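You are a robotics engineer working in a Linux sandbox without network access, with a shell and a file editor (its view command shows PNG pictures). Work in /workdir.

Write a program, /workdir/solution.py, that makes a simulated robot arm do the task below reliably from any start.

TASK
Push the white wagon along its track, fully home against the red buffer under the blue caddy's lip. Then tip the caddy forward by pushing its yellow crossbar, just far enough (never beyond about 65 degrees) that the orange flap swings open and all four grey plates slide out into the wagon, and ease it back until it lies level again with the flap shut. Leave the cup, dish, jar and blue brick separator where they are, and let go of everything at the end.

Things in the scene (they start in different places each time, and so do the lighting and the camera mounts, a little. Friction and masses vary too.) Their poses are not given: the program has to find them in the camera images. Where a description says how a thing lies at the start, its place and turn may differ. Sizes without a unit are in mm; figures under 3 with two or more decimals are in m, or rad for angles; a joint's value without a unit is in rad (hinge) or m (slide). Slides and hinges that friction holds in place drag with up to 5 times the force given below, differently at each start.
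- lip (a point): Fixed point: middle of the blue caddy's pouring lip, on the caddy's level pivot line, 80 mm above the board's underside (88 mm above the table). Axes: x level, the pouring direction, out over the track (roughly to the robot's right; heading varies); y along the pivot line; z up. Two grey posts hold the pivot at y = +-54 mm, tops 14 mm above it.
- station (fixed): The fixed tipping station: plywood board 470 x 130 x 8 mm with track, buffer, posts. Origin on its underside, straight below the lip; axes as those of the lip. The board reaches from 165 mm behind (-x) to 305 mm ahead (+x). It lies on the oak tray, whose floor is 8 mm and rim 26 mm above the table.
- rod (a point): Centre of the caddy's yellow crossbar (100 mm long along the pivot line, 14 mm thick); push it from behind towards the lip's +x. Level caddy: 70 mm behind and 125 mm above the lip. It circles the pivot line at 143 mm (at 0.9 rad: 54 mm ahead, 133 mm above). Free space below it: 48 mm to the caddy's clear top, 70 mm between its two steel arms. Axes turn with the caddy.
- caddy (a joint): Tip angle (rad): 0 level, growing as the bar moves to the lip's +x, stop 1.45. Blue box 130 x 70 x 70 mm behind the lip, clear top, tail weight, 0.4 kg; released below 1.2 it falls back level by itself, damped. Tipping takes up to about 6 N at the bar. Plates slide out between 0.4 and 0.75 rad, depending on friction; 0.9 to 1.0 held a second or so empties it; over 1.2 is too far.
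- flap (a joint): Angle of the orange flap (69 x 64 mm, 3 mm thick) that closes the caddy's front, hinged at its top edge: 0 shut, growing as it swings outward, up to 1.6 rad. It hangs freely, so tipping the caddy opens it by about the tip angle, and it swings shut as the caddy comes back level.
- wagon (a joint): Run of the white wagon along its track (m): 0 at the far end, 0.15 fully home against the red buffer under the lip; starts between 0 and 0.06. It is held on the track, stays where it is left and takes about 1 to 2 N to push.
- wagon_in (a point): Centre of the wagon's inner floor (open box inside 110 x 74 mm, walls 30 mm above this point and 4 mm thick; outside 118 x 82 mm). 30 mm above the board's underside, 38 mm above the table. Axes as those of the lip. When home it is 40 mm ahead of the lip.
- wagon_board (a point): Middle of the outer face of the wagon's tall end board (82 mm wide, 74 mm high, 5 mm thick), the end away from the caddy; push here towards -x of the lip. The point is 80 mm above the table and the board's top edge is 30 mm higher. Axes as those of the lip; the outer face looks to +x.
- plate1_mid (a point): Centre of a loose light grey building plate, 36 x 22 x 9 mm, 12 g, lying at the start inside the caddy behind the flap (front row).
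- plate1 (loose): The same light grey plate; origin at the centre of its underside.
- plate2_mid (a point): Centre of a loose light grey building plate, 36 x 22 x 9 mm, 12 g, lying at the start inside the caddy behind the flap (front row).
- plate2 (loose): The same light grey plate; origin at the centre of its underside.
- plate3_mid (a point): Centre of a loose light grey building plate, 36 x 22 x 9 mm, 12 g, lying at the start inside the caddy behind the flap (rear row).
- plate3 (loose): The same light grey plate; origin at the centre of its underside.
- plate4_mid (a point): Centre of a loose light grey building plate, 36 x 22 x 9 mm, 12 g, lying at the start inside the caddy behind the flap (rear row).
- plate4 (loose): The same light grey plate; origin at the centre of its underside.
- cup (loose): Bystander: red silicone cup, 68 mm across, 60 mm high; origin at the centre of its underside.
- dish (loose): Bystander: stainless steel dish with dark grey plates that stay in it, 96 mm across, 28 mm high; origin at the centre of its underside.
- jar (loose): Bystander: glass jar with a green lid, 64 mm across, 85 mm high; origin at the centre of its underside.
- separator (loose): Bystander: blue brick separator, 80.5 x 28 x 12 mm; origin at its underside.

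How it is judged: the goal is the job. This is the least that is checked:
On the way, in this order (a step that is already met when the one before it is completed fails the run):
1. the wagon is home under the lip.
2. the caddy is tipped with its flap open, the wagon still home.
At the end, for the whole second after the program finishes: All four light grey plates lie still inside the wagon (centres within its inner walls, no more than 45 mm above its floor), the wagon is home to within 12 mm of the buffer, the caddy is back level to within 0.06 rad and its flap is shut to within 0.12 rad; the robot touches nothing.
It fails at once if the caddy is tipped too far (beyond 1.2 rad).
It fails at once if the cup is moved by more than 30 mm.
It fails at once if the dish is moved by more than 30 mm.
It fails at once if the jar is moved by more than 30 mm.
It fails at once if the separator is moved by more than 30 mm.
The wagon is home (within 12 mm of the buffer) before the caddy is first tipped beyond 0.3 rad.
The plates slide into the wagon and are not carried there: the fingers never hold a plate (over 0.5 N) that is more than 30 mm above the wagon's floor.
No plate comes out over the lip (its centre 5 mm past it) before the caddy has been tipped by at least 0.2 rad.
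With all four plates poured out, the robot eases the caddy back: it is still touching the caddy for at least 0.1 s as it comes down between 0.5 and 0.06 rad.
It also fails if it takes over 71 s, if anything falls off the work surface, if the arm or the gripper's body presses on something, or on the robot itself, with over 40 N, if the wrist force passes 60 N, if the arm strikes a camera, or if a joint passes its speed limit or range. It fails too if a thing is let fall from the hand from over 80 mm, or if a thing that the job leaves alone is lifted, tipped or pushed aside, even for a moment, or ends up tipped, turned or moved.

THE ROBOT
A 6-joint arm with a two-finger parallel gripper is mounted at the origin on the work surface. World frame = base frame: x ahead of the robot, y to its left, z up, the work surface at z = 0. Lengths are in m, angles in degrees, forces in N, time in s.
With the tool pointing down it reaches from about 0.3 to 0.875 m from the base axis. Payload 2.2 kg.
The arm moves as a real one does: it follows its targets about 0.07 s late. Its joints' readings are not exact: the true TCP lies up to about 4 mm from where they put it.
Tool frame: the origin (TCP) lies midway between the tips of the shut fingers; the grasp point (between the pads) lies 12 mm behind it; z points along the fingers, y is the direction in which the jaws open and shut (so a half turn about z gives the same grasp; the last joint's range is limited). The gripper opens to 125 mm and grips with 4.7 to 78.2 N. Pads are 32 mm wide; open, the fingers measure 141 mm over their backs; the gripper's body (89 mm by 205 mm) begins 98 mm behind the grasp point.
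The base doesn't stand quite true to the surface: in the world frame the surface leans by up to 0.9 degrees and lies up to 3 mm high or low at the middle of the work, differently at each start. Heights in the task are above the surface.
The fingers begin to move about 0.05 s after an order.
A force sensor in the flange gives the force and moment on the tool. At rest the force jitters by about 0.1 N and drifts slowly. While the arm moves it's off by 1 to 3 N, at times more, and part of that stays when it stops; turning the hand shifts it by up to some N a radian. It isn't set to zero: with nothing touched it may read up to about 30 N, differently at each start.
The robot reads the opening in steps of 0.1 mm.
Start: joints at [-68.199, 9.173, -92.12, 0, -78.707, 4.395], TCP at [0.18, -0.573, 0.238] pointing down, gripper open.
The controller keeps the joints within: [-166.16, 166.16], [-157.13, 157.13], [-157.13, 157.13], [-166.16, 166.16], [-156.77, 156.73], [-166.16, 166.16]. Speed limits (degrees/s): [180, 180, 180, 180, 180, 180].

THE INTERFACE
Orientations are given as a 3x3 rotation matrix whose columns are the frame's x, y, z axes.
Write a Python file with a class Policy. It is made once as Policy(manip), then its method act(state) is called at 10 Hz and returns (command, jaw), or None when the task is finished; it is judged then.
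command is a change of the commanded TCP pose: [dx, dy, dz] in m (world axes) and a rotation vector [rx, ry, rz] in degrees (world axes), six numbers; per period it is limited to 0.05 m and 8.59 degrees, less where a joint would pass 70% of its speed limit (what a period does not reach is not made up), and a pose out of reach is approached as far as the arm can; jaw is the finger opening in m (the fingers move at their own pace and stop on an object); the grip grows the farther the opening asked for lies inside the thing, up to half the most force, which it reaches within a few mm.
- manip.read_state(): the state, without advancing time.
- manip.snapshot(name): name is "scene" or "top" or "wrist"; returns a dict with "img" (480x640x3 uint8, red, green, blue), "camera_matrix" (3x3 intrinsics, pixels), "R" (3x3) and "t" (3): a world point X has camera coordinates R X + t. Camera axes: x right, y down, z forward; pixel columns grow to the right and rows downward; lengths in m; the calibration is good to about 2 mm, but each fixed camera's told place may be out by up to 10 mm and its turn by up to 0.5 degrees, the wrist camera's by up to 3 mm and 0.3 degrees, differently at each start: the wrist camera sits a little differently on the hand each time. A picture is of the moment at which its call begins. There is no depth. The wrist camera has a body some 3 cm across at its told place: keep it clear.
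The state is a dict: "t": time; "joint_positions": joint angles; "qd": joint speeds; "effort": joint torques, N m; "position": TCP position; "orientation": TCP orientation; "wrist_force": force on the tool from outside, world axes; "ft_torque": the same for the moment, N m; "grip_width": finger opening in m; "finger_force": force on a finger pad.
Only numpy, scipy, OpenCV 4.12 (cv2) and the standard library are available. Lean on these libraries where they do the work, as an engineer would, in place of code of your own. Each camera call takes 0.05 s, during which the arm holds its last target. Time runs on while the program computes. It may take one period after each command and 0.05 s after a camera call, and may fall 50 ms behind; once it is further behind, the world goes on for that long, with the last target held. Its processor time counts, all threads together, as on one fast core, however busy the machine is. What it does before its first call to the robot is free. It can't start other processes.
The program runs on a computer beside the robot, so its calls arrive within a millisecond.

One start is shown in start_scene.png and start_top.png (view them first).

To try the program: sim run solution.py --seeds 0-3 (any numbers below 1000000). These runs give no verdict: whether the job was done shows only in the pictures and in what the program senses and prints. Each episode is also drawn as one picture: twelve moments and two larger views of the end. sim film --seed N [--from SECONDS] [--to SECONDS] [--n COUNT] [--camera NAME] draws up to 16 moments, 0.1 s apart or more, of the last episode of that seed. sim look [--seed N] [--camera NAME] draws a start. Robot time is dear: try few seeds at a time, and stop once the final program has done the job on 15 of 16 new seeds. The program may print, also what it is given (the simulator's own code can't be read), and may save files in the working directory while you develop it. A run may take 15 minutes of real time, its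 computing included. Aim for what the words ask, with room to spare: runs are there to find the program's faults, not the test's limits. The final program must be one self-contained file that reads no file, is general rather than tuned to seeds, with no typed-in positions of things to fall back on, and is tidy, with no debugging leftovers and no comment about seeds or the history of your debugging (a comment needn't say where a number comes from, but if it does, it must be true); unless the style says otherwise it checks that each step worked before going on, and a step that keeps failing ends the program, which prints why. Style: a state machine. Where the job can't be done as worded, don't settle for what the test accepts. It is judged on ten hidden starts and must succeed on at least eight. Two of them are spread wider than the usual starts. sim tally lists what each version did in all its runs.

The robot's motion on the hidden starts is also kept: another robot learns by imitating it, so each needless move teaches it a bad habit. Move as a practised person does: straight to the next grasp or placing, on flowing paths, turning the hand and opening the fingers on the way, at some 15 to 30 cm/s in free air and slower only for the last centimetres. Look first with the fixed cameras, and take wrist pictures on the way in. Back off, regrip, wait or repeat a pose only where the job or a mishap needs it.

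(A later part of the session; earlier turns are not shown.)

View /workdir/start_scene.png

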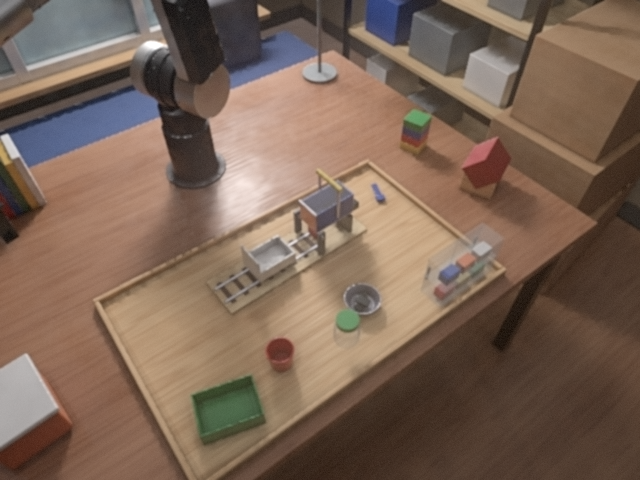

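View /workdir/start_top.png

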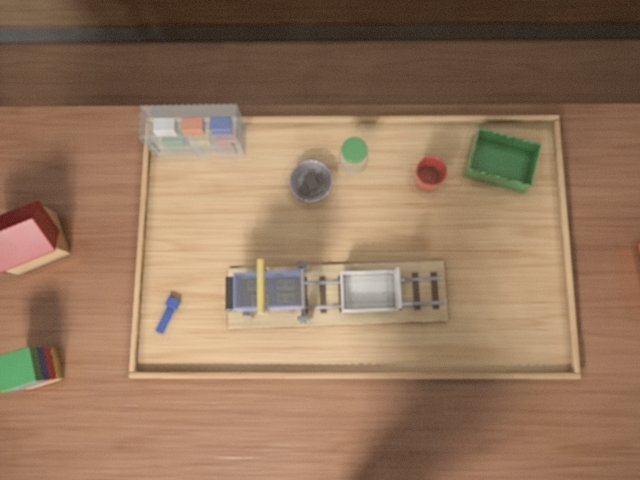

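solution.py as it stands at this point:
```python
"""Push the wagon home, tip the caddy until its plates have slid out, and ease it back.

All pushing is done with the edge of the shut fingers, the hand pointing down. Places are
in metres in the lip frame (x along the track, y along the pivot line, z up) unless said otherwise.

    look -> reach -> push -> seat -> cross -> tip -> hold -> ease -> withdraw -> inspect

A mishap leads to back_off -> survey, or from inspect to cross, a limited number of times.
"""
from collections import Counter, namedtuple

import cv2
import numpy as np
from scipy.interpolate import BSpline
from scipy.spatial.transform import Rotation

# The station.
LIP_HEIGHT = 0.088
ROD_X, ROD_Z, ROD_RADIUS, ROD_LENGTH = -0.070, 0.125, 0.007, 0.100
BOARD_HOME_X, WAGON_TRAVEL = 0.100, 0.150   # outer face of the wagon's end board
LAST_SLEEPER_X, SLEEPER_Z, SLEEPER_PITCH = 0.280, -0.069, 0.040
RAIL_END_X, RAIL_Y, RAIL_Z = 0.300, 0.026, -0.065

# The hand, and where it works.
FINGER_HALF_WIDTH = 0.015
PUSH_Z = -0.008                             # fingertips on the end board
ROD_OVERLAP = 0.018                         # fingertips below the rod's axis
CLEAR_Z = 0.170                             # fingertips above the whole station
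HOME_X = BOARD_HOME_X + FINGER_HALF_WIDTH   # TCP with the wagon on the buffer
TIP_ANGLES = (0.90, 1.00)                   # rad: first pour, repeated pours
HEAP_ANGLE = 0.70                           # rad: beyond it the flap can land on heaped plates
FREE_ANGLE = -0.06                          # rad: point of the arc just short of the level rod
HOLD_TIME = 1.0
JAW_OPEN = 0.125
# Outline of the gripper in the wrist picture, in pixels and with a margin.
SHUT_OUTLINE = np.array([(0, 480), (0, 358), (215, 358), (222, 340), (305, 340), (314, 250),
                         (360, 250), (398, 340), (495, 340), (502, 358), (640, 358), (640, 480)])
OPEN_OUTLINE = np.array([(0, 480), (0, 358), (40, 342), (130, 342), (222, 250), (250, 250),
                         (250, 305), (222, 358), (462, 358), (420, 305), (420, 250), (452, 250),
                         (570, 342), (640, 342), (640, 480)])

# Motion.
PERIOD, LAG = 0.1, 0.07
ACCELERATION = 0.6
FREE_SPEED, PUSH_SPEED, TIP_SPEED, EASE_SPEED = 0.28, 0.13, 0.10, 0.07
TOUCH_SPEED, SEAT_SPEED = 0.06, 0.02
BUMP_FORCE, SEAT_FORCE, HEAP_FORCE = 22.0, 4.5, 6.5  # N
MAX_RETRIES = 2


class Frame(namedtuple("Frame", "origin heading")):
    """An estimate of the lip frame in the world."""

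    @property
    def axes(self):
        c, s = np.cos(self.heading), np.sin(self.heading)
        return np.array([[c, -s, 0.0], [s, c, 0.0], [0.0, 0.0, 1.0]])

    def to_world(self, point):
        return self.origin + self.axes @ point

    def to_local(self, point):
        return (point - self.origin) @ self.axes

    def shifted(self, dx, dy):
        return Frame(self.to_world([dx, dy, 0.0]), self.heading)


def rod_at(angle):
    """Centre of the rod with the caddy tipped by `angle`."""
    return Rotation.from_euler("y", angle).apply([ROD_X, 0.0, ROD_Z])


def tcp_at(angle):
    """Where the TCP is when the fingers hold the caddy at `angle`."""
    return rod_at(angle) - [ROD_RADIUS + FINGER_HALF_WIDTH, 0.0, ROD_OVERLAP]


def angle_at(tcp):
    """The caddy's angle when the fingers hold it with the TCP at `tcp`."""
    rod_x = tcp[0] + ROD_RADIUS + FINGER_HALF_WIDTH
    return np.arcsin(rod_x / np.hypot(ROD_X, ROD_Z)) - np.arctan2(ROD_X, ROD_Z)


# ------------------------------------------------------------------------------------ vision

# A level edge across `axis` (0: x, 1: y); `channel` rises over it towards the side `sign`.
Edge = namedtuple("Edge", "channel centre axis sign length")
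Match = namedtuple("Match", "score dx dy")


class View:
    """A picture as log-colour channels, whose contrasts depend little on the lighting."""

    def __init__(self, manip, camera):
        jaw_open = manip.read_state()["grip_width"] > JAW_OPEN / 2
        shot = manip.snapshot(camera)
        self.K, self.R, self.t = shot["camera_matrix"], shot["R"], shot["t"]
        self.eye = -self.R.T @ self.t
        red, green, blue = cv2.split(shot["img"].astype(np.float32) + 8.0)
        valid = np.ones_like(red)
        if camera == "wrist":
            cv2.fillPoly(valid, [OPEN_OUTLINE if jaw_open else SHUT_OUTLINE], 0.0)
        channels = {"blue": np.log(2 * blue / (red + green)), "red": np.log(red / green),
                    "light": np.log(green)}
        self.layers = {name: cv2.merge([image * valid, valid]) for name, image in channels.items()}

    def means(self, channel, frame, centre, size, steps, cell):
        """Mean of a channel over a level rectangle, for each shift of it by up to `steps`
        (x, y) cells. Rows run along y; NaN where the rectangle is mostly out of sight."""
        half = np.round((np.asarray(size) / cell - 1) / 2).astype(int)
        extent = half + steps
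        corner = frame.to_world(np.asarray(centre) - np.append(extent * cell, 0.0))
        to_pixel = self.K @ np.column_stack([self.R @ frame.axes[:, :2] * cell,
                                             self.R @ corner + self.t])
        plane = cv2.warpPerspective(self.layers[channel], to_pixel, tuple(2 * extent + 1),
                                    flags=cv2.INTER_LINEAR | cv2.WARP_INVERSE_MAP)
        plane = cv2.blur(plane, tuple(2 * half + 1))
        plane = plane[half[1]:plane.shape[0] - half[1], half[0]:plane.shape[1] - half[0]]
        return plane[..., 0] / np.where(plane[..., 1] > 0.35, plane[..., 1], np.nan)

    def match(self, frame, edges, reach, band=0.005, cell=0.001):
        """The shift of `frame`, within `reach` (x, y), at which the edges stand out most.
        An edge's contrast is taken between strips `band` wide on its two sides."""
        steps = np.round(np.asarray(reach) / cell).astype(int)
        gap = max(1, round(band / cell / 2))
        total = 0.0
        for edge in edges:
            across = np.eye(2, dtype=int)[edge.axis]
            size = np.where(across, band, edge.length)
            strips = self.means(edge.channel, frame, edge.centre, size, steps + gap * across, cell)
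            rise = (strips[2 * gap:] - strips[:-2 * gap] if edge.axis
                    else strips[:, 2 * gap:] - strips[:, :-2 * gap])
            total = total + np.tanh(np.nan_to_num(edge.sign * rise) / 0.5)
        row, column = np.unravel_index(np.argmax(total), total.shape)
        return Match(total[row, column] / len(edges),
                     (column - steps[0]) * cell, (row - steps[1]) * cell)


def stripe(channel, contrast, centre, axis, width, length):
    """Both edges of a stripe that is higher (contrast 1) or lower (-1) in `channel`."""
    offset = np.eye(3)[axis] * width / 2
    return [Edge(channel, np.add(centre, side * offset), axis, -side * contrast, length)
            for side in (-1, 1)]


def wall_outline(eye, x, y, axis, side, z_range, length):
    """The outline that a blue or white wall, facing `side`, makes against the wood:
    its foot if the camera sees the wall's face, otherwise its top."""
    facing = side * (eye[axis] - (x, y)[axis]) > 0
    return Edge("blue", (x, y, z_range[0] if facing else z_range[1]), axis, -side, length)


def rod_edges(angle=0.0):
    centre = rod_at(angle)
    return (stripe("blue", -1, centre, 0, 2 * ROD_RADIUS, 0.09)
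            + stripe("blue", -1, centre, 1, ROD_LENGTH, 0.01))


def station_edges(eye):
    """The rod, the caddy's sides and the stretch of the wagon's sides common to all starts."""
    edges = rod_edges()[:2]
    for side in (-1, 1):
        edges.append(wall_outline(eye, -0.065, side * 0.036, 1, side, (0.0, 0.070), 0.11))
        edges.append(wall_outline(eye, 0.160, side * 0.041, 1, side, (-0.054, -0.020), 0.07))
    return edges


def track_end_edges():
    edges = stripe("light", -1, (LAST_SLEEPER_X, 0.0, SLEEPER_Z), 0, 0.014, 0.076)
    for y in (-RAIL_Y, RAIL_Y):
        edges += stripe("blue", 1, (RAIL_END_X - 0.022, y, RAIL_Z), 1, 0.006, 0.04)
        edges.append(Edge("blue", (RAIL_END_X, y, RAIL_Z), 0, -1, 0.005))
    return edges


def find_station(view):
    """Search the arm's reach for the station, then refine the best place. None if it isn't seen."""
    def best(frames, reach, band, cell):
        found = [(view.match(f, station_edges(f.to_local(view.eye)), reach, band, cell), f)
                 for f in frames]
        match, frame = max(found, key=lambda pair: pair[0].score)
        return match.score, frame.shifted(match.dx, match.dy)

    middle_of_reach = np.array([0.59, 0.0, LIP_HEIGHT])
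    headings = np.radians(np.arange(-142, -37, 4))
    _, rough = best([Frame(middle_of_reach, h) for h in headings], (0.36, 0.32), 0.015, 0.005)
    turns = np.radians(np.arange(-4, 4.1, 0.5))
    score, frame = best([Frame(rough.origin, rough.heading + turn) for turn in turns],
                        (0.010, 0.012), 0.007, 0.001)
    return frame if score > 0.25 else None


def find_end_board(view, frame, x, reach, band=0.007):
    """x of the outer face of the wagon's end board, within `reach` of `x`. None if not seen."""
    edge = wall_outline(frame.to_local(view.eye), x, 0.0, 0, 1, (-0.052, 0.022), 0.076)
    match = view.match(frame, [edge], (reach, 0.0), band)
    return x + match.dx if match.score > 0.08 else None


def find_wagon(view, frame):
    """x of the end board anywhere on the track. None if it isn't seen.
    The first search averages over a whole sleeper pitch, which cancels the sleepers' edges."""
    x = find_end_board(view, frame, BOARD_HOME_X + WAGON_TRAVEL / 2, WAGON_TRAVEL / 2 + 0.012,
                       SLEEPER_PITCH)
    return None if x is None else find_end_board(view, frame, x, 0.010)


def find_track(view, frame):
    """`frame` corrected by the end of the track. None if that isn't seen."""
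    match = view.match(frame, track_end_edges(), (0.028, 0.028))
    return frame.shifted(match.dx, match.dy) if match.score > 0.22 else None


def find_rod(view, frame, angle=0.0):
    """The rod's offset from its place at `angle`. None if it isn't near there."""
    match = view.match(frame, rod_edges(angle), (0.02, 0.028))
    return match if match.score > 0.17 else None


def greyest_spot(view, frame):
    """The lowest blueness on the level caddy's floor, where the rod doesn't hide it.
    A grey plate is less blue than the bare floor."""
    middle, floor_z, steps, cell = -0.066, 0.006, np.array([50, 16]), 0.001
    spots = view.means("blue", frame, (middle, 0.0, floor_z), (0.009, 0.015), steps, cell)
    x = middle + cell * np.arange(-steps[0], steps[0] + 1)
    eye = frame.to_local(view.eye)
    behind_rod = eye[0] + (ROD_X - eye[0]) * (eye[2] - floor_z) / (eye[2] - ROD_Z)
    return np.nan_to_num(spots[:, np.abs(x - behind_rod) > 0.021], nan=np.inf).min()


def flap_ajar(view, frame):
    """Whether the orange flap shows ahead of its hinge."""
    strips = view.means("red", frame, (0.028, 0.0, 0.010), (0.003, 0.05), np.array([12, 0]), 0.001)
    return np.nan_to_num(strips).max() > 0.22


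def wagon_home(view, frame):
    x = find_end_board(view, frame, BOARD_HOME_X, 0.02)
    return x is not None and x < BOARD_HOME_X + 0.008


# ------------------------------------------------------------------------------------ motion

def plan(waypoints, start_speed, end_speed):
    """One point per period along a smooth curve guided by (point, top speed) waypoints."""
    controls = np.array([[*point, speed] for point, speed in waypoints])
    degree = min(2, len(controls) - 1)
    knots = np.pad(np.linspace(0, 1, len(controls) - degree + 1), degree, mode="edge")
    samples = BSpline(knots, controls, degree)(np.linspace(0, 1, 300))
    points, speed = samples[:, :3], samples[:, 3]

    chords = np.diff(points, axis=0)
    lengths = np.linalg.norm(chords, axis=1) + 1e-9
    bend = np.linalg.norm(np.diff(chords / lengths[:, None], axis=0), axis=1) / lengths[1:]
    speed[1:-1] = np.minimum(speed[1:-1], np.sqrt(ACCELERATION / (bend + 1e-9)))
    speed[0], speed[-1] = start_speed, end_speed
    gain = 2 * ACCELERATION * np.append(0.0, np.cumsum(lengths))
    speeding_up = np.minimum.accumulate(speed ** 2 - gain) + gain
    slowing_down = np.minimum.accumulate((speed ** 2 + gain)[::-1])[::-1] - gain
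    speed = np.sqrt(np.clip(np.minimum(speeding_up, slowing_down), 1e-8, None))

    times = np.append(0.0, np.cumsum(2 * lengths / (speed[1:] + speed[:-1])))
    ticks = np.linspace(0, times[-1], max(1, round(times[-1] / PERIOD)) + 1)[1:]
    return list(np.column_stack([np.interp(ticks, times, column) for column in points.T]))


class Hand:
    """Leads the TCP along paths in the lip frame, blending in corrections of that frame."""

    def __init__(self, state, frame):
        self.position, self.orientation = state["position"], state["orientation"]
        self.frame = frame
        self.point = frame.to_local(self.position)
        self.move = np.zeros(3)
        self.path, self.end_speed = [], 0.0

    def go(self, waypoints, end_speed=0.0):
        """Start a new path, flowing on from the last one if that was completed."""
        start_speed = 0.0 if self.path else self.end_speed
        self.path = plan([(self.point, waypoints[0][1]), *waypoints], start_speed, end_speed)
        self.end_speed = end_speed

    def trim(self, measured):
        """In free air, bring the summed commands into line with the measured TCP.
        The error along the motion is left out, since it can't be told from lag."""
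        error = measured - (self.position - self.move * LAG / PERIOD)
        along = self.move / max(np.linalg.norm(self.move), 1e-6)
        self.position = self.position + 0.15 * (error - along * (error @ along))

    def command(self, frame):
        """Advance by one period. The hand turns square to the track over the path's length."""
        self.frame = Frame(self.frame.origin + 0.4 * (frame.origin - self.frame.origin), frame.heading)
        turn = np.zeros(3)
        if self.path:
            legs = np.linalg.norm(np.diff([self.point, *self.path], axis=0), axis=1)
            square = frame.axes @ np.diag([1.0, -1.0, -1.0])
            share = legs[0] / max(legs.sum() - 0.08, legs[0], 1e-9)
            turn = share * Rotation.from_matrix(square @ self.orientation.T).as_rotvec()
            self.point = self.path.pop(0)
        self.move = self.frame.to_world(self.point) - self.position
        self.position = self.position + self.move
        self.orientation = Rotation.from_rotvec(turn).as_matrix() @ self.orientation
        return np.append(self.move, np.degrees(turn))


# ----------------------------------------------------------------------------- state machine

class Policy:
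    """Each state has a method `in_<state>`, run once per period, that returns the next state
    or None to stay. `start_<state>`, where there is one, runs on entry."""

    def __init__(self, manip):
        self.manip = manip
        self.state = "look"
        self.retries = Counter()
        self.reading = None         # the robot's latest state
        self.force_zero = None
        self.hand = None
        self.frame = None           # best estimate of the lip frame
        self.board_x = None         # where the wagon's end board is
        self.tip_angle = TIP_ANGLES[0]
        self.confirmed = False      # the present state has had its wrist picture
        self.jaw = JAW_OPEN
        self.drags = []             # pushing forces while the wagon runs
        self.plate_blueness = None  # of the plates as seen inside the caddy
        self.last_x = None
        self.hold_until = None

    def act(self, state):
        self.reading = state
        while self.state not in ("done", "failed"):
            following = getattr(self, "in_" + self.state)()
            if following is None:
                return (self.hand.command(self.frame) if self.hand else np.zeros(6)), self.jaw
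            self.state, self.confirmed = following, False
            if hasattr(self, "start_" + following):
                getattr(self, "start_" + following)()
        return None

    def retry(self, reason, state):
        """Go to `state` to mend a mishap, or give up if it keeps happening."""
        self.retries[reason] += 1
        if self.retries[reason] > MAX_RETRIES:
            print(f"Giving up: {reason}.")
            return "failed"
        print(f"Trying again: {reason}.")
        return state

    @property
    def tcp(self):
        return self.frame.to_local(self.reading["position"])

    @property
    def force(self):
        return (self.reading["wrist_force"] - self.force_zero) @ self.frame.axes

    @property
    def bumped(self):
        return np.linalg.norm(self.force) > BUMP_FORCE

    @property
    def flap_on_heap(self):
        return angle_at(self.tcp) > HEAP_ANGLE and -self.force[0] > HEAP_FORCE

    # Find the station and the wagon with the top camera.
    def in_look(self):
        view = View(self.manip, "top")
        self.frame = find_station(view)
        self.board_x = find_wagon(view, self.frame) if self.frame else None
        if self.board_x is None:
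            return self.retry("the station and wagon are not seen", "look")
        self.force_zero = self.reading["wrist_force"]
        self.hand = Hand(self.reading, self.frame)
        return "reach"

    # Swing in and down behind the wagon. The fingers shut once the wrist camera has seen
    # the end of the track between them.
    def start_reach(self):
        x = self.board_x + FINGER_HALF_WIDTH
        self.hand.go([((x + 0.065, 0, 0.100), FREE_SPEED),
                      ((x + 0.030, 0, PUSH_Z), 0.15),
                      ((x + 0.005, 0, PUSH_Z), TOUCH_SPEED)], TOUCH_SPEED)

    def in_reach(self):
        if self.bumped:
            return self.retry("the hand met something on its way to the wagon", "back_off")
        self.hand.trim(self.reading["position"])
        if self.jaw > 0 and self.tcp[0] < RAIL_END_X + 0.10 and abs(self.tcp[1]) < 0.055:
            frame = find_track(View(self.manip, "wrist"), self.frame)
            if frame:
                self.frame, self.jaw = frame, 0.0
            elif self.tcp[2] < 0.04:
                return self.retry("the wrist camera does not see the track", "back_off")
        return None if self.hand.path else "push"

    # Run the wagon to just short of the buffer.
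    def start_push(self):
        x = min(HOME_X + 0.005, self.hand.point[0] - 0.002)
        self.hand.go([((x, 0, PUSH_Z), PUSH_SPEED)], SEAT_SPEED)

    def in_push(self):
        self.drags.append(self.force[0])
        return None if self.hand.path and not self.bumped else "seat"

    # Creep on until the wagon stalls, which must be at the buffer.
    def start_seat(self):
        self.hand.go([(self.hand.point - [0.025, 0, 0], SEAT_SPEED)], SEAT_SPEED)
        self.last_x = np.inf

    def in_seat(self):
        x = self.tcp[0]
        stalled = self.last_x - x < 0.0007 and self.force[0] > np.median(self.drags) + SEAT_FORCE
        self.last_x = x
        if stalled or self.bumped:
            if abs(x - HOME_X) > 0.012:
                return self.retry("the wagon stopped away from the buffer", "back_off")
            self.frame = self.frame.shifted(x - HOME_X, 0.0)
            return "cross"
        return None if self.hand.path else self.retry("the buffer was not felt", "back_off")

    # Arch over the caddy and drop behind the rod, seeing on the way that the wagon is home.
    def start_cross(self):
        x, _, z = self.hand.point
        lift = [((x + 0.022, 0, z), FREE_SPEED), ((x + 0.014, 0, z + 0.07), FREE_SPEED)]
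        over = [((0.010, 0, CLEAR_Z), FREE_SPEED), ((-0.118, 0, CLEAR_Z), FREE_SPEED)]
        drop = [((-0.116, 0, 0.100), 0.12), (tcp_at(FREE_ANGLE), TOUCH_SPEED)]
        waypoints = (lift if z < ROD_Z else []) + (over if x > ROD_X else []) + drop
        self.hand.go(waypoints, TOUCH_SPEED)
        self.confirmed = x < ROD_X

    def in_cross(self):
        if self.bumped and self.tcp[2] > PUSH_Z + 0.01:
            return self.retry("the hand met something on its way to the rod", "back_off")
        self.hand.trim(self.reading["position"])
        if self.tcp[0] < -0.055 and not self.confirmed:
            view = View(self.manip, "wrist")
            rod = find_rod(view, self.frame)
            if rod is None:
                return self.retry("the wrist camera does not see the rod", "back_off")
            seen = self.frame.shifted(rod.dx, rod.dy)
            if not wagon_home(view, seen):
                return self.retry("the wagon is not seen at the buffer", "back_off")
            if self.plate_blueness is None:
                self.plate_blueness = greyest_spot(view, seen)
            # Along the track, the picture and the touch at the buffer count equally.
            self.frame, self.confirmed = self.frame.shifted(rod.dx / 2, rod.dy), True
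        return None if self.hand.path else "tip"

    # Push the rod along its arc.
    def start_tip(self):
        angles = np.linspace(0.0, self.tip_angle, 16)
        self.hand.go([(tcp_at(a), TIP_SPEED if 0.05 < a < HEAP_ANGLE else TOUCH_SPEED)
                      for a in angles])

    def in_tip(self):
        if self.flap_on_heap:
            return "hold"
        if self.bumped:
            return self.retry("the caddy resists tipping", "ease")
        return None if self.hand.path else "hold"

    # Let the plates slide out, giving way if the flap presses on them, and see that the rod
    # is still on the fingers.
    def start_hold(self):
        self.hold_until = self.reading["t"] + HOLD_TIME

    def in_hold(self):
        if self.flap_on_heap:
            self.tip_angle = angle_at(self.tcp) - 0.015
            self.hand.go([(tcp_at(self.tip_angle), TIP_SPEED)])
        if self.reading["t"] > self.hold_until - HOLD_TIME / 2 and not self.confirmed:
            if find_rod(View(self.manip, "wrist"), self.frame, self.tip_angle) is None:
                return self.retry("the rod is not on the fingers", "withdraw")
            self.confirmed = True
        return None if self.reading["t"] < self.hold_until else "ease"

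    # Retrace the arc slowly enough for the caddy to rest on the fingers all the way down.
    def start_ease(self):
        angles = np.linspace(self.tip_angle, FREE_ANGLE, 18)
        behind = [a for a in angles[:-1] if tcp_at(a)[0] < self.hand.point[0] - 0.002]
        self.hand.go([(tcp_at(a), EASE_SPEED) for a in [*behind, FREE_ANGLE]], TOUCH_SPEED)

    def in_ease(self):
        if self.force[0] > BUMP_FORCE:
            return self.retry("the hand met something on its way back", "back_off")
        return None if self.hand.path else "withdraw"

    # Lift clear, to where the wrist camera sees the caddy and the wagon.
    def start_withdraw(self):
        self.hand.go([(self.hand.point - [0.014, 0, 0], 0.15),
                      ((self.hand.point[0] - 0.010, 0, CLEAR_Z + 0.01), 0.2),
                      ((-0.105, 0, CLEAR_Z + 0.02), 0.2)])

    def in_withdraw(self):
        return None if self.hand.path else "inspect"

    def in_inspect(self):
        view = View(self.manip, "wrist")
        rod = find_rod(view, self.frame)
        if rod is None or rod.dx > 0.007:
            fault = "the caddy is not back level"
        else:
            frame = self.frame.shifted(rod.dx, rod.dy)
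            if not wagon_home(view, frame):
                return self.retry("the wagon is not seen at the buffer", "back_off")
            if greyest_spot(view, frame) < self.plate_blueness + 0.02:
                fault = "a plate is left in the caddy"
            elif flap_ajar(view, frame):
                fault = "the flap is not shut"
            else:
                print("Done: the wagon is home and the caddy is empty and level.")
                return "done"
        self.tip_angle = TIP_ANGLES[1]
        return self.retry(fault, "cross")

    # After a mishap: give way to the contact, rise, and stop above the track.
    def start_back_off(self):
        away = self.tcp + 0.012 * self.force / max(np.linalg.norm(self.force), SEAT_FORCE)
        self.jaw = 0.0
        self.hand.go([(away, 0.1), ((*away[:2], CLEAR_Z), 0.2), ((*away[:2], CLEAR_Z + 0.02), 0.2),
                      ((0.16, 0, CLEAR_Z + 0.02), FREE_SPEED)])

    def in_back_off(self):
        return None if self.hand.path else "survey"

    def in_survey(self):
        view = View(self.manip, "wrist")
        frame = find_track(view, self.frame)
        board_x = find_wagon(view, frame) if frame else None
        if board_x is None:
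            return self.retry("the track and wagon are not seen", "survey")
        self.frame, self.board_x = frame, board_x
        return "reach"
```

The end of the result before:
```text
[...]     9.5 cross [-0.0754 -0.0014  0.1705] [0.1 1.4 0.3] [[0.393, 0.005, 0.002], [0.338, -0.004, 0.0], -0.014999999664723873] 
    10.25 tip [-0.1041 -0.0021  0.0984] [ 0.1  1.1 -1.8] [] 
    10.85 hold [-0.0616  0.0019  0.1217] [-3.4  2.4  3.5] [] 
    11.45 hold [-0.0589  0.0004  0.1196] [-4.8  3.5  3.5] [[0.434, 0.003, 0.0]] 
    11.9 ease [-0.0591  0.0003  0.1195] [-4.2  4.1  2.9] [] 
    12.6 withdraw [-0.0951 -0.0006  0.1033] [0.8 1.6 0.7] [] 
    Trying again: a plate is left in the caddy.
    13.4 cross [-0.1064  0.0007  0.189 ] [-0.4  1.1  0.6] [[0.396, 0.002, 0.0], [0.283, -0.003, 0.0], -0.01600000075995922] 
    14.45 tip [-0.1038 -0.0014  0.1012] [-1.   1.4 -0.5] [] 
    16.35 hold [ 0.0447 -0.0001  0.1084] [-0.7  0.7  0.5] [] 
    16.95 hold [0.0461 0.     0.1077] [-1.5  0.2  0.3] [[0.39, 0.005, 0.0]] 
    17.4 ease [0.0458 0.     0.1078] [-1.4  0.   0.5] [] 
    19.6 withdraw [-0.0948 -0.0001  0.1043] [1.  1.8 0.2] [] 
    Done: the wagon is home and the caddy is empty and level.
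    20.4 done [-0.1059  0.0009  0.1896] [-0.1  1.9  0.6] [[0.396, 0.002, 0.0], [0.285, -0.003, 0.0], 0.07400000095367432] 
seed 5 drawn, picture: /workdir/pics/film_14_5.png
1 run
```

```bash
cd /workdir; python3 - <<'E'
import pickle,glob,numpy as np,cv2
np.set_printoptions(precision=4,suppress=True,linewidth=200)
for f in sorted(glob.glob('data/r_*'))[-4:]:
    log,shots=pickle.load(open(f,'rb'))
    if log[-1][1]=='failed':
        for l in log:
            if l[1] in('push','seat','tip','hold'): print(round(l[0]['t'],2),l[1],l[4],l[5].round(1))
        w=[s for s in shots if s['name']=='wrist'][1:5]
        cv2.imwrite('pics/m.png',np.hstack([cv2.resize(s['img'][:380,240:440,::-1],None,fx=2.2,fy=2.2,interpolation=cv2.INTER_CUBIC) for s in w]))
E
sim film --seed 25 --from 6.9 --to 8.4 --n 16 --camera wrist
```

View /workdir/pics/m.png

```text
2.4 push [ 0.2251 -0.0008 -0.0066] [0.2 0.3 0.1]
2.5 push [ 0.2185  0.0003 -0.0061] [ 1.5 -0.7  0.1]
2.6 push [ 0.2099  0.0008 -0.0054] [ 3.  -0.5 -0.5]
2.7 push [ 0.1964  0.0007 -0.0054] [ 1.4  0.5 -0.5]
2.8 push [ 0.1835  0.0007 -0.0054] [ 3.   0.9 -0.7]
2.9 push [ 0.1708  0.0007 -0.0054] [ 2.4  0.7 -1. ]
3.0 push [ 0.1581  0.0006 -0.0055] [ 2.9  0.7 -0.5]
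3.1 push [ 0.1454  0.0006 -0.0056] [ 1.9  0.4 -0.3]
3.2 push [ 0.1331  0.0006 -0.0056] [ 0.9 -0.7 -0.6]
3.3 seat [ 0.1242  0.0005 -0.0056] [ 0.5 -0.2 -0.1]
3.4 seat [ 0.1211  0.0005 -0.0057] [ 0.6 -0.   0.8]
3.5 seat [ 0.1201  0.0005 -0.0057] [1.8 0.4 1. ]
3.6 seat [ 0.1184  0.0004 -0.0057] [0.7 0.1 1. ]
3.7 seat [ 0.1167  0.0004 -0.0058] [ 3.5 -0.2  1. ]
6.05 tip [-0.1033 -0.0014  0.1   ] [-2.  -1.8 -0.8]
6.15 tip [-0.096   0.0001  0.1013] [-0.4 -0.5  0.2]
6.25 tip [-0.0916 -0.0002  0.1045] [-5.3 -0.6 -2.8]
6.35 tip [-0.0852 -0.0002  0.1085] [-4.  -0.3 -3.5]
6.45 tip [-0.0764 -0.0001  0.1131] [-3.9 -1.1 -2.2]
6.55 tip [-0.0668 -0.0001  0.1171] [-4.3 -2.1 -1.5]
6.65 tip [-0.0571  0.      0.1203] [-3.8 -2.4  0.5]
6.75 tip [-0.0471  0.0001  0.1228] [-4.9 -3.1  3.7]
6.85 tip [-0.0369  0.0005  0.1242] [-4.5 -2.6  3.6]
6.95 tip [-0.0267  0.0008  0.1248] [-3.7 -1.8  3.3]
7.05 tip [-0.0166  0.0009  0.1247] [-2.7 -0.1  1.7]
7.15 tip [-0.0067  0.0006  0.1244] [-4.   0.8  0.3]
7.25 tip [0.0019 0.0003 0.1232] [-8.9 -0.7  6. ]
7.35 tip [0.0107 0.0003 0.1216] [-1.6 -1.   0.9]
7.45 tip [0.0161 0.0004 0.1205] [-3.8 -2.2  1.2]
7.55 tip [0.022  0.0005 0.1189] [-2.6 -1.7  1.5]
7.65 tip [0.0276 0.0008 0.1168] [-2.3 -0.8  1. ]
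7.75 hold [0.0326 0.0008 0.1147] [-0.4 -0.2  1.2]
7.85 hold [0.0341 0.0007 0.1138] [-1.2 -0.   0.9]
7.95 hold [0.0335 0.0007 0.1139] [-1.8 -0.6  1.7]
8.05 hold [0.0336 0.0006 0.1137] [-1.8 -0.   1.5]
8.15 hold [0.0336 0.0006 0.1137] [-1.7 -0.2  1.3]
8.25 hold [0.0336 0.0006 0.1136] [-1.6 -0.1  1.6]
8.35 hold [0.0336 0.0006 0.1136] [-1.7 -0.1  1.4]
8.5 hold [0.0335 0.0005 0.1135] [-1.9  0.   1.4]
8.6 hold [0.0333 0.0005 0.1135] [-1.9 -0.5  1.2]
8.7 hold [0.0332 0.0005 0.1135] [-1.2 -0.3  1.2]
picture: /workdir/pics/part_1_25.png
```

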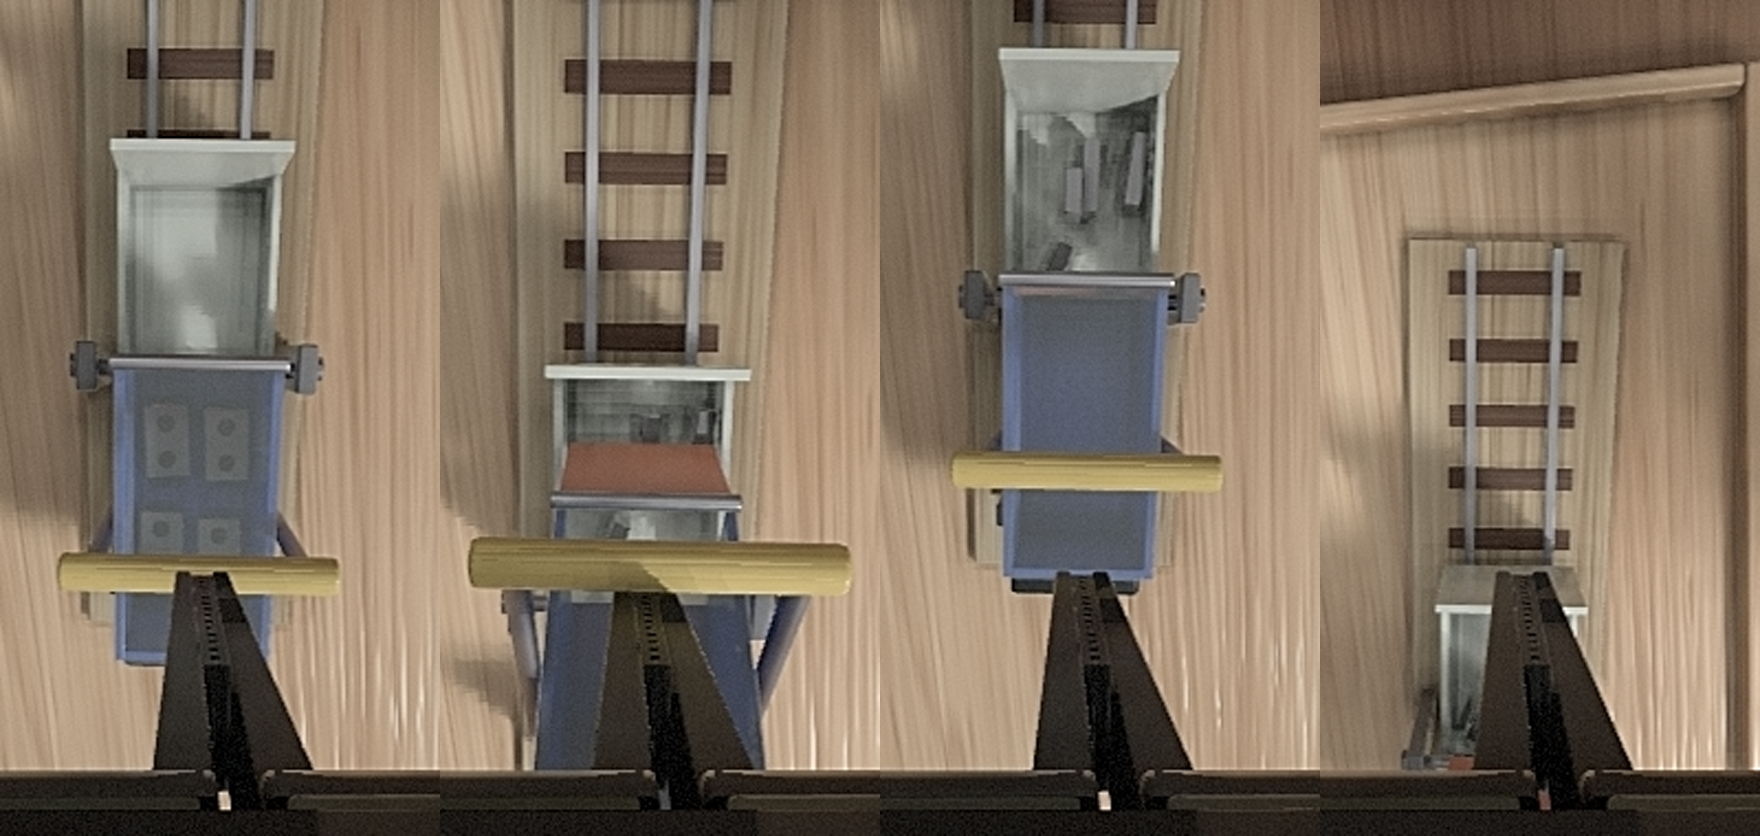

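```bash
cd /workdir; python3 - <<'E'
s=open('solution.py').read()
def rep(a,b):
    global s
    assert s.count(a)==1,a
    s=s.replace(a,b)
rep('FINGER_HALF_WIDTH = 0.015','FINGER_HALF_WIDTH = 0.016')
rep('HEAP_ANGLE = 0.70 ','SLIDE_ANGLE = 0.40                          # rad: beyond it plates may slide\nHEAP_ANGLE = 0.70 ')
rep('0.05 < a < HEAP_ANGLE','0.05 < a < SLIDE_ANGLE')
rep('# Push the rod along its arc.','# Push the rod along its arc, gently once the plates may slide.')
rep('''

def wagon_home(view, frame):
    x = find_end_board(view, frame, BOARD_HOME_X, 0.02)
    return x is not None and x < BOARD_HOME_X + 0.008
''','')
rep('''            if not wagon_home(view, seen):
''','''            self.board_x = find_end_board(view, seen, BOARD_HOME_X, 0.02)
            if self.board_x is None or self.board_x > BOARD_HOME_X + 0.008:
''')
rep('''            return "cross"
        return None if self.hand.path else self.retry("the buffer''','''            return "let_go" if self.poured else "cross"
        return None if self.hand.path else self.retry("the buffer''')
rep('''        self.jaw = JAW_OPEN
''','''        self.poured = False         # the caddy has been seen empty, level and shut
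        self.jaw = JAW_OPEN
''')
rep(s[s.index("    def in_inspect(self):"):s.index("    # After a mishap")],'''    # The caddy must be level, empty and shut, and the pour must not have shoved the wagon.
    def in_inspect(self):
        view = View(self.manip, "wrist")
        rod = find_rod(view, self.frame)
        self.tip_angle = TIP_ANGLES[1]
        if rod is None or rod.dx > 0.009:
            return self.retry("the caddy is not back level", "cross")
        seen = self.frame.shifted(rod.dx, rod.dy)
        empty = greyest_spot(view, seen) > self.plate_blueness + 0.02
        self.poured = empty and not flap_ajar(view, seen)
        board_x = find_end_board(view, seen, BOARD_HOME_X, 0.02)
        if board_x is None:
            return self.retry("the wagon is not seen at the buffer", "back_off")
        if board_x > self.board_x + 0.006:
            self.board_x = board_x
            return self.retry("the wagon has left the buffer", "reach")
        if self.poured:
            return "done"
        return self.retry("the flap is not shut" if empty else "a plate is left in the caddy", "cross")

    # Leave the wagon after seating it again.
    def start_let_go(self):
        x = self.hand.point[0]
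        self.hand.go([((x + 0.025, 0, PUSH_Z), 0.15), ((x + 0.035, 0, PUSH_Z + 0.05), 0.15)])

    def in_let_go(self):
        return None if self.hand.path else "done"

    def start_done(self):
        print("Done: the wagon is home and the caddy is empty and level.")

''')
rep('((0.16, 0, CLEAR_Z + 0.02), FREE_SPEED)','((0.08, 0, CLEAR_Z + 0.02), FREE_SPEED)')
rep('''A mishap leads to back_off -> survey, or from inspect to cross, a limited number of times.
''','''A mishap leads to back_off -> survey -> reach. From inspect, an unfinished pour leads back to
cross, and a shoved wagon to reach -> push -> seat -> let_go. Each is tried a limited number of times.
''')
open('solution.py','w').write(s)
E
cat solution.py dev/wrap.py > dev/logged.py
cat solution.py dev/wrap.py - > dev/fault.py <<'E'

_P=Policy
class Policy(_P):
    n=0
    def in_inspect(s):
        s.board_x-=.01
        return super().in_inspect()
    def in_let_go(s):
        r=super().in_let_go()
        if r and not s.n:
            s.n=1; return s.retry("injected",'back_off')
        return r
E
sim run dev/fault.py --seeds 25; sim run dev/logged.py --seeds 40-45 | grep -v -E ' (push|seat|tip|ease|withdraw) '
```

```text
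seed 25: ran (20.9 s)
  peaks (forces smoothed over 0.04 s; joint_speed as a share of its limit): {'wrist_N': 25.94, 'joint_speed': 0.25}
  printed:
    0.0 reach [ 0.511  -0.2748  0.1448] [0. 0. 0.] [[0.271, 0.002, 0.008], [0.304, 0.024, 0.0], [0.22, 0.0, 0.0]] (array([ 0.5008, -0.085 ,  0.088 ]), np.float64(-95.5), np.float64(0.199))
    1.45 reach [ 0.3174 -0.0539  0.0901] [ 0.5 -1.1  0.4] [[0.371, -0.003, 0.006]] 
    2.4 push [ 0.2261 -0.0008 -0.0066] [0.2 0.3 0.1] [] 
    3.3 seat [ 0.1252  0.0005 -0.0056] [ 0.5 -0.1  0.1] [] 
    3.9 cross [ 0.116   0.0003 -0.0057] [10.7 -0.4 -1.4] [] 
    5.4 cross [-0.0709 -0.0017  0.1707] [-1.9  0.7  1. ] [[0.394, 0.001, 0.002], [0.399, 0.0, 0.0], -0.0010000000474974513] 
    6.15 tip [-0.1043 -0.0015  0.1   ] [-1.3 -1.2 -0.3] [] 
    8.15 hold [0.0314 0.0007 0.1145] [-1.  -0.2  1.5] [] 
    8.75 hold [0.0326 0.0006 0.1135] [-1.7  0.   1.4] [[0.398, -0.001, 0.0]] 
    9.2 ease [0.0322 0.0005 0.1135] [-1.3  0.1  1.6] [] 
    11.2 withdraw [-0.0949  0.0005  0.1042] [ 0.8 -0.5  0.6] [] 
    Trying again: the wagon has left the buffer.
    12.0 reach [-0.1053  0.0011  0.1888] [-0.3 -0.7  1.3] [[0.394, 0.0, -0.001], 0.07400000095367432, [0.282, 0.001, 0.0]] 
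    14.15 push [ 0.1249  0.0003 -0.0091] [ 0.  -0.1 -0.7] [] 
    14.25 seat [ 0.1192  0.0005 -0.0093] [-2.1 -0.5  0.8] [] 
    14.65 let_go [ 0.116   0.0005 -0.0085] [ 7.9 -1.1 -1.4] [] 
    Trying again: injected.
    15.35 back_off [0.1469 0.0017 0.0413] [-0.3 -0.7  1. ] [] 
    17.15 reach [0.0771 0.0068 0.1896] [-1.6 -1.5  0.4] [[0.399, 0.002, -0.006], [0.32, -0.078, 0.0], [0.222, -0.01, 0.0]] 
    18.6 push [ 0.1139  0.0006 -0.0071] [11.8 -3.5  0.8] [] 
    18.7 seat [ 0.114   0.0006 -0.0069] [21.6 -3.  -1.3] [] 
    18.8 let_go [ 0.116   0.0006 -0.0068] [25.1 -2.5 -2.5] [] 
    Done: the wagon is home and the caddy is empty and level.
    19.5 done [0.1371 0.0026 0.0421] [ 0.1 -0.9  1.2] [] 
seed 25 drawn, picture: /workdir/pics/film_15_25.png
1 run
seed 40: ran (13.55 s)
  peaks (forces smoothed over 0.04 s; joint_speed as a share of its limit): {'wrist_N': 8.29, 'joint_speed': 0.31}
  printed:
    0.0 reach [ 0.6609 -0.1305  0.1449] [0. 0. 0.] [[0.287, 0.002, 0.005], [0.27, 0.057, 0.0], [0.213, 0.0, 0.0]] (array([0.522, 0.012, 0.088]), np.float64(-109.5), np.float64(0.232))
    1.45 reach [ 0.3993 -0.0395  0.0957] [-0.2 -0.2  0.7] [[0.337, -0.014, 0.011]] 
    4.0 cross [ 0.116   0.0001 -0.0063] [ 7.1  0.1 -0.1] [] 
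    5.5 cross [-0.0683  0.0025  0.1697] [-0.3  2.8 -0.8] [[0.239, -0.001, -0.002], [0.258, 0.001, 0.0], -0.0] 
    8.25 hold [ 0.0311 -0.0002  0.1143] [-0.9 -0.1  0.5] [] 
    8.85 hold [ 0.0326 -0.      0.1136] [-1.1 -0.7  0.4] [[0.35, 0.0, 0.0]] 
    Done: the wagon is home and the caddy is empty and level.
    12.1 done [-0.106   0.0008  0.1893] [0.3 0.4 0.6] [[0.349, 0.001, 0.001], 0.07699999958276749, [0.225, 0.002, 0.0]] 
seed 41: ran (14.3 s, 0.05 s of it while the program computed)
  peaks (forces smoothed over 0.04 s; joint_speed as a share of its limit): {'wrist_N': 9.15, 'joint_speed': 0.16}
  printed:
    0.0 reach [ 0.4805 -0.5382  0.1464] [0. 0. 0.] [[0.252, 0.0, 0.004], [0.279, 0.045, 0.0], [0.224, 0.0, 0.0]] (array([0.5808, 0.0286, 0.088 ]), np.float64(-75.5), np.float64(0.22))
    2.3 reach [ 0.3024 -0.0541  0.0779] [ 0.8 -0.3  0.5] [[0.38, 0.007, 0.002]] 
    4.75 cross [ 0.116   0.0001 -0.0062] [ 8.4  0.2 -1.5] [] 
    6.25 cross [-0.0704  0.0014  0.172 ] [-1.  -1.4  0.9] [[0.323, 0.0, 0.0], [0.326, 0.003, 0.0], -0.010999999940395355] 
    9.0 hold [ 0.0312 -0.0004  0.1131] [-0.8  0.4  0.9] [] 
    9.6 hold [ 0.0325 -0.0004  0.1126] [-0.9 -1.   0.7] [[0.369, 0.001, -0.001]] 
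    Done: the wagon is home and the caddy is empty and level.
    12.85 done [-0.1054  0.001   0.1882] [ 0.8  0.  -0.1] [[0.356, 0.001, -0.001], 0.07500000298023224, [0.262, 0.003, 0.0]] 
seed 42: ran (14.61 s, 0.06 s of it while the program computed)
  peaks (forces smoothed over 0.04 s; joint_speed as a share of its limit): {'wrist_N': 8.9, 'joint_speed': 0.18}
  printed:
    0.0 reach [ 0.6118 -0.5394  0.1414] [0. 0. 0.] [[0.359, 0.002, -0.001], [0.338, 0.029, 0.0], [0.257, 0.0, 0.0]] (array([0.6154, 0.1217, 0.088 ]), np.float64(-81.0), np.float64(0.204))
    2.61 reach [ 0.3102 -0.0385  0.075 ] [ 0.4  0.  -0.3] [[0.335, -0.007, -0.007]] 
    5.06 cross [ 0.116  -0.0004 -0.0049] [ 8.9  0.9 -0.4] [] 
    6.56 cross [-0.0712 -0.0013  0.1715] [-0.2  0.8 -1.5] [[0.316, 0.001, 0.002], [0.321, 0.001, 0.0], 0.0] 
    9.31 hold [ 0.0314 -0.0001  0.1144] [-0.3  0.6 -0.2] [] 
    9.91 hold [ 0.0325 -0.0001  0.1133] [-0.5 -0.1  0.7] [[0.331, 0.0, 0.0]] 
    Done: the wagon is home and the caddy is empty and level.
    13.16 done [-0.1055  0.0009  0.1889] [ 0.6  0.7 -0.6] [[0.34, 0.002, -0.001], 0.07900000363588333, [0.293, 0.0, 0.0]] 
seed 43: ran (18.13 s, 0.08 s of it while the program computed)
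  peaks (forces smoothed over 0.04 s; joint_speed as a share of its limit): {'wrist_N': 11.85, 'joint_speed': 0.17}
  printed:
    0.0 reach [ 0.4696 -0.4973  0.1503] [0. 0. 0.] [[0.318, 0.001, 0.003], [0.327, 0.077, 0.0], [0.21, -0.003, 0.0]] (array([0.5391, 0.0104, 0.088 ]), np.float64(-75.0), np.float64(0.249))
    2.13 reach [ 0.3325 -0.0538  0.0802] [ 1.  -1.6  0.1] [[0.31, 0.004, 0.0]] 
    4.98 cross [ 0.116  0.    -0.007] [ 7.7 -0.6 -1.1] [] 
    6.48 cross [-0.0714  0.0033  0.1716] [-0.1 -0.1  0.2] [[0.303, 0.001, -0.002], [0.244, 0.003, 0.0], -0.00800000037997961] 
    9.23 hold [ 0.0312 -0.0006  0.1133] [-1.   0.3  1.2] [] 
    9.83 hold [ 0.0324 -0.0005  0.1127] [-1.9 -1.2  0.7] [[0.396, 0.002, -0.001]] 
    Trying again: the wagon has left the buffer.
    13.08 reach [-0.1054  0.001   0.1883] [-0.  -0.7  0.7] [[0.372, 0.004, -0.001], 0.06300000101327896, [0.236, 0.018, 0.0]] 
    16.03 let_go [ 0.116   0.0007 -0.0072] [ 7.8 -0.9 -2.3] [] 
    Done: the wagon is home and the caddy is empty and level.
    16.73 done [0.1468 0.002  0.0427] [0.7 0.1 1.3] [] 
seed 44: ran (13.91 s, 0.06 s of it while the program computed)
  peaks (forces smoothed over 0.04 s; joint_speed as a share of its limit): {'wrist_N': 11.18, 'joint_speed': 0.18}
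  printed:
    0.0 reach [ 0.4079 -0.4978  0.1503] [0. 0. 0.] [[0.321, 0.001, 0.003], [0.354, 0.017, 0.0], [0.261, 0.0, 0.0]] (array([ 0.4989, -0.0129,  0.088 ]), np.float64(-69.0), np.float64(0.192))
    2.11 reach [ 0.2838 -0.0475  0.0803] [-0.1 -0.6 -1.1] [[0.349, -0.005, -0.006]] 
    4.36 cross [ 0.116   0.0003 -0.0071] [ 9.9 -0.2 -2.7] [] 
    5.86 cross [-0.0693  0.001   0.1709] [-1.7  1.6  0.7] [[0.267, -0.002, 0.0], [0.304, 0.001, 0.0], 0.0] 
    8.61 hold [ 0.0309 -0.0004  0.1131] [-0.9  0.2  0.7] [] 
    9.21 hold [ 0.0319 -0.0003  0.1126] [-2.7 -0.4 -0.2] [[0.379, 0.0, -0.001]] 
    Done: the wagon is home and the caddy is empty and level.
    12.46 done [-0.1055  0.0008  0.188 ] [0.1 0.1 0.2] [[0.354, 0.001, -0.001], 0.05400000140070915, [0.292, 0.0, 0.0]] 
seed 45: ran (14.42 s, 0.07 s of it while the program computed)
  peaks (forces smoothed over 0.04 s; joint_speed as a share of its limit): {'wrist_N': 9.85, 'joint_speed': 0.17}
  printed:
    0.0 reach [ 0.5089 -0.4923  0.1465] [0. 0. 0.] [[0.35, 0.001, 0.001], [0.307, 0.079, 0.0], [0.24, -0.001, 0.0]] (array([0.54  , 0.0384, 0.088 ]), np.float64(-76.5), np.float64(0.253))
    2.23 reach [ 0.3549 -0.0386  0.078 ] [0.3 0.7 1.3] [[0.396, -0.013, -0.009]] 
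    4.88 cross [ 0.116   0.0001 -0.0066] [ 9.3 -1.2  2.2] [] 
    6.38 cross [-0.0695  0.0015  0.1715] [ 0.7 -0.5  1.8] [[0.298, 0.0, 0.0], [0.278, 0.0, 0.0], 0.013000000268220901] 
    9.12 hold [ 0.0313 -0.0002  0.1137] [-0.7  0.   1.3] [] 
    9.72 hold [ 0.0325 -0.0002  0.1132] [-1.5 -0.5  1.3] [[0.348, -0.001, -0.001]] 
    Done: the wagon is home and the caddy is empty and level.
    12.97 done [-0.1054  0.0011  0.1886] [ 0.1 -0.3  0.8] [[0.346, 0.001, -0.001], 0.10000000149011612, [0.208, 0.0, 0.0]] 
seed 40 drawn, picture: /workdir/pics/film_21_40.png
seed 41 drawn, picture: /workdir/pics/film_21_41.png
seed 42 drawn, picture: /workdir/pics/film_21_42.png
seed 43 drawn, picture: /workdir/pics/film_21_43.png
seed 44 drawn, picture: /workdir/pics/film_21_44.png
seed 45 drawn, picture: /workdir/pics/film_21_45.png
6 run
```

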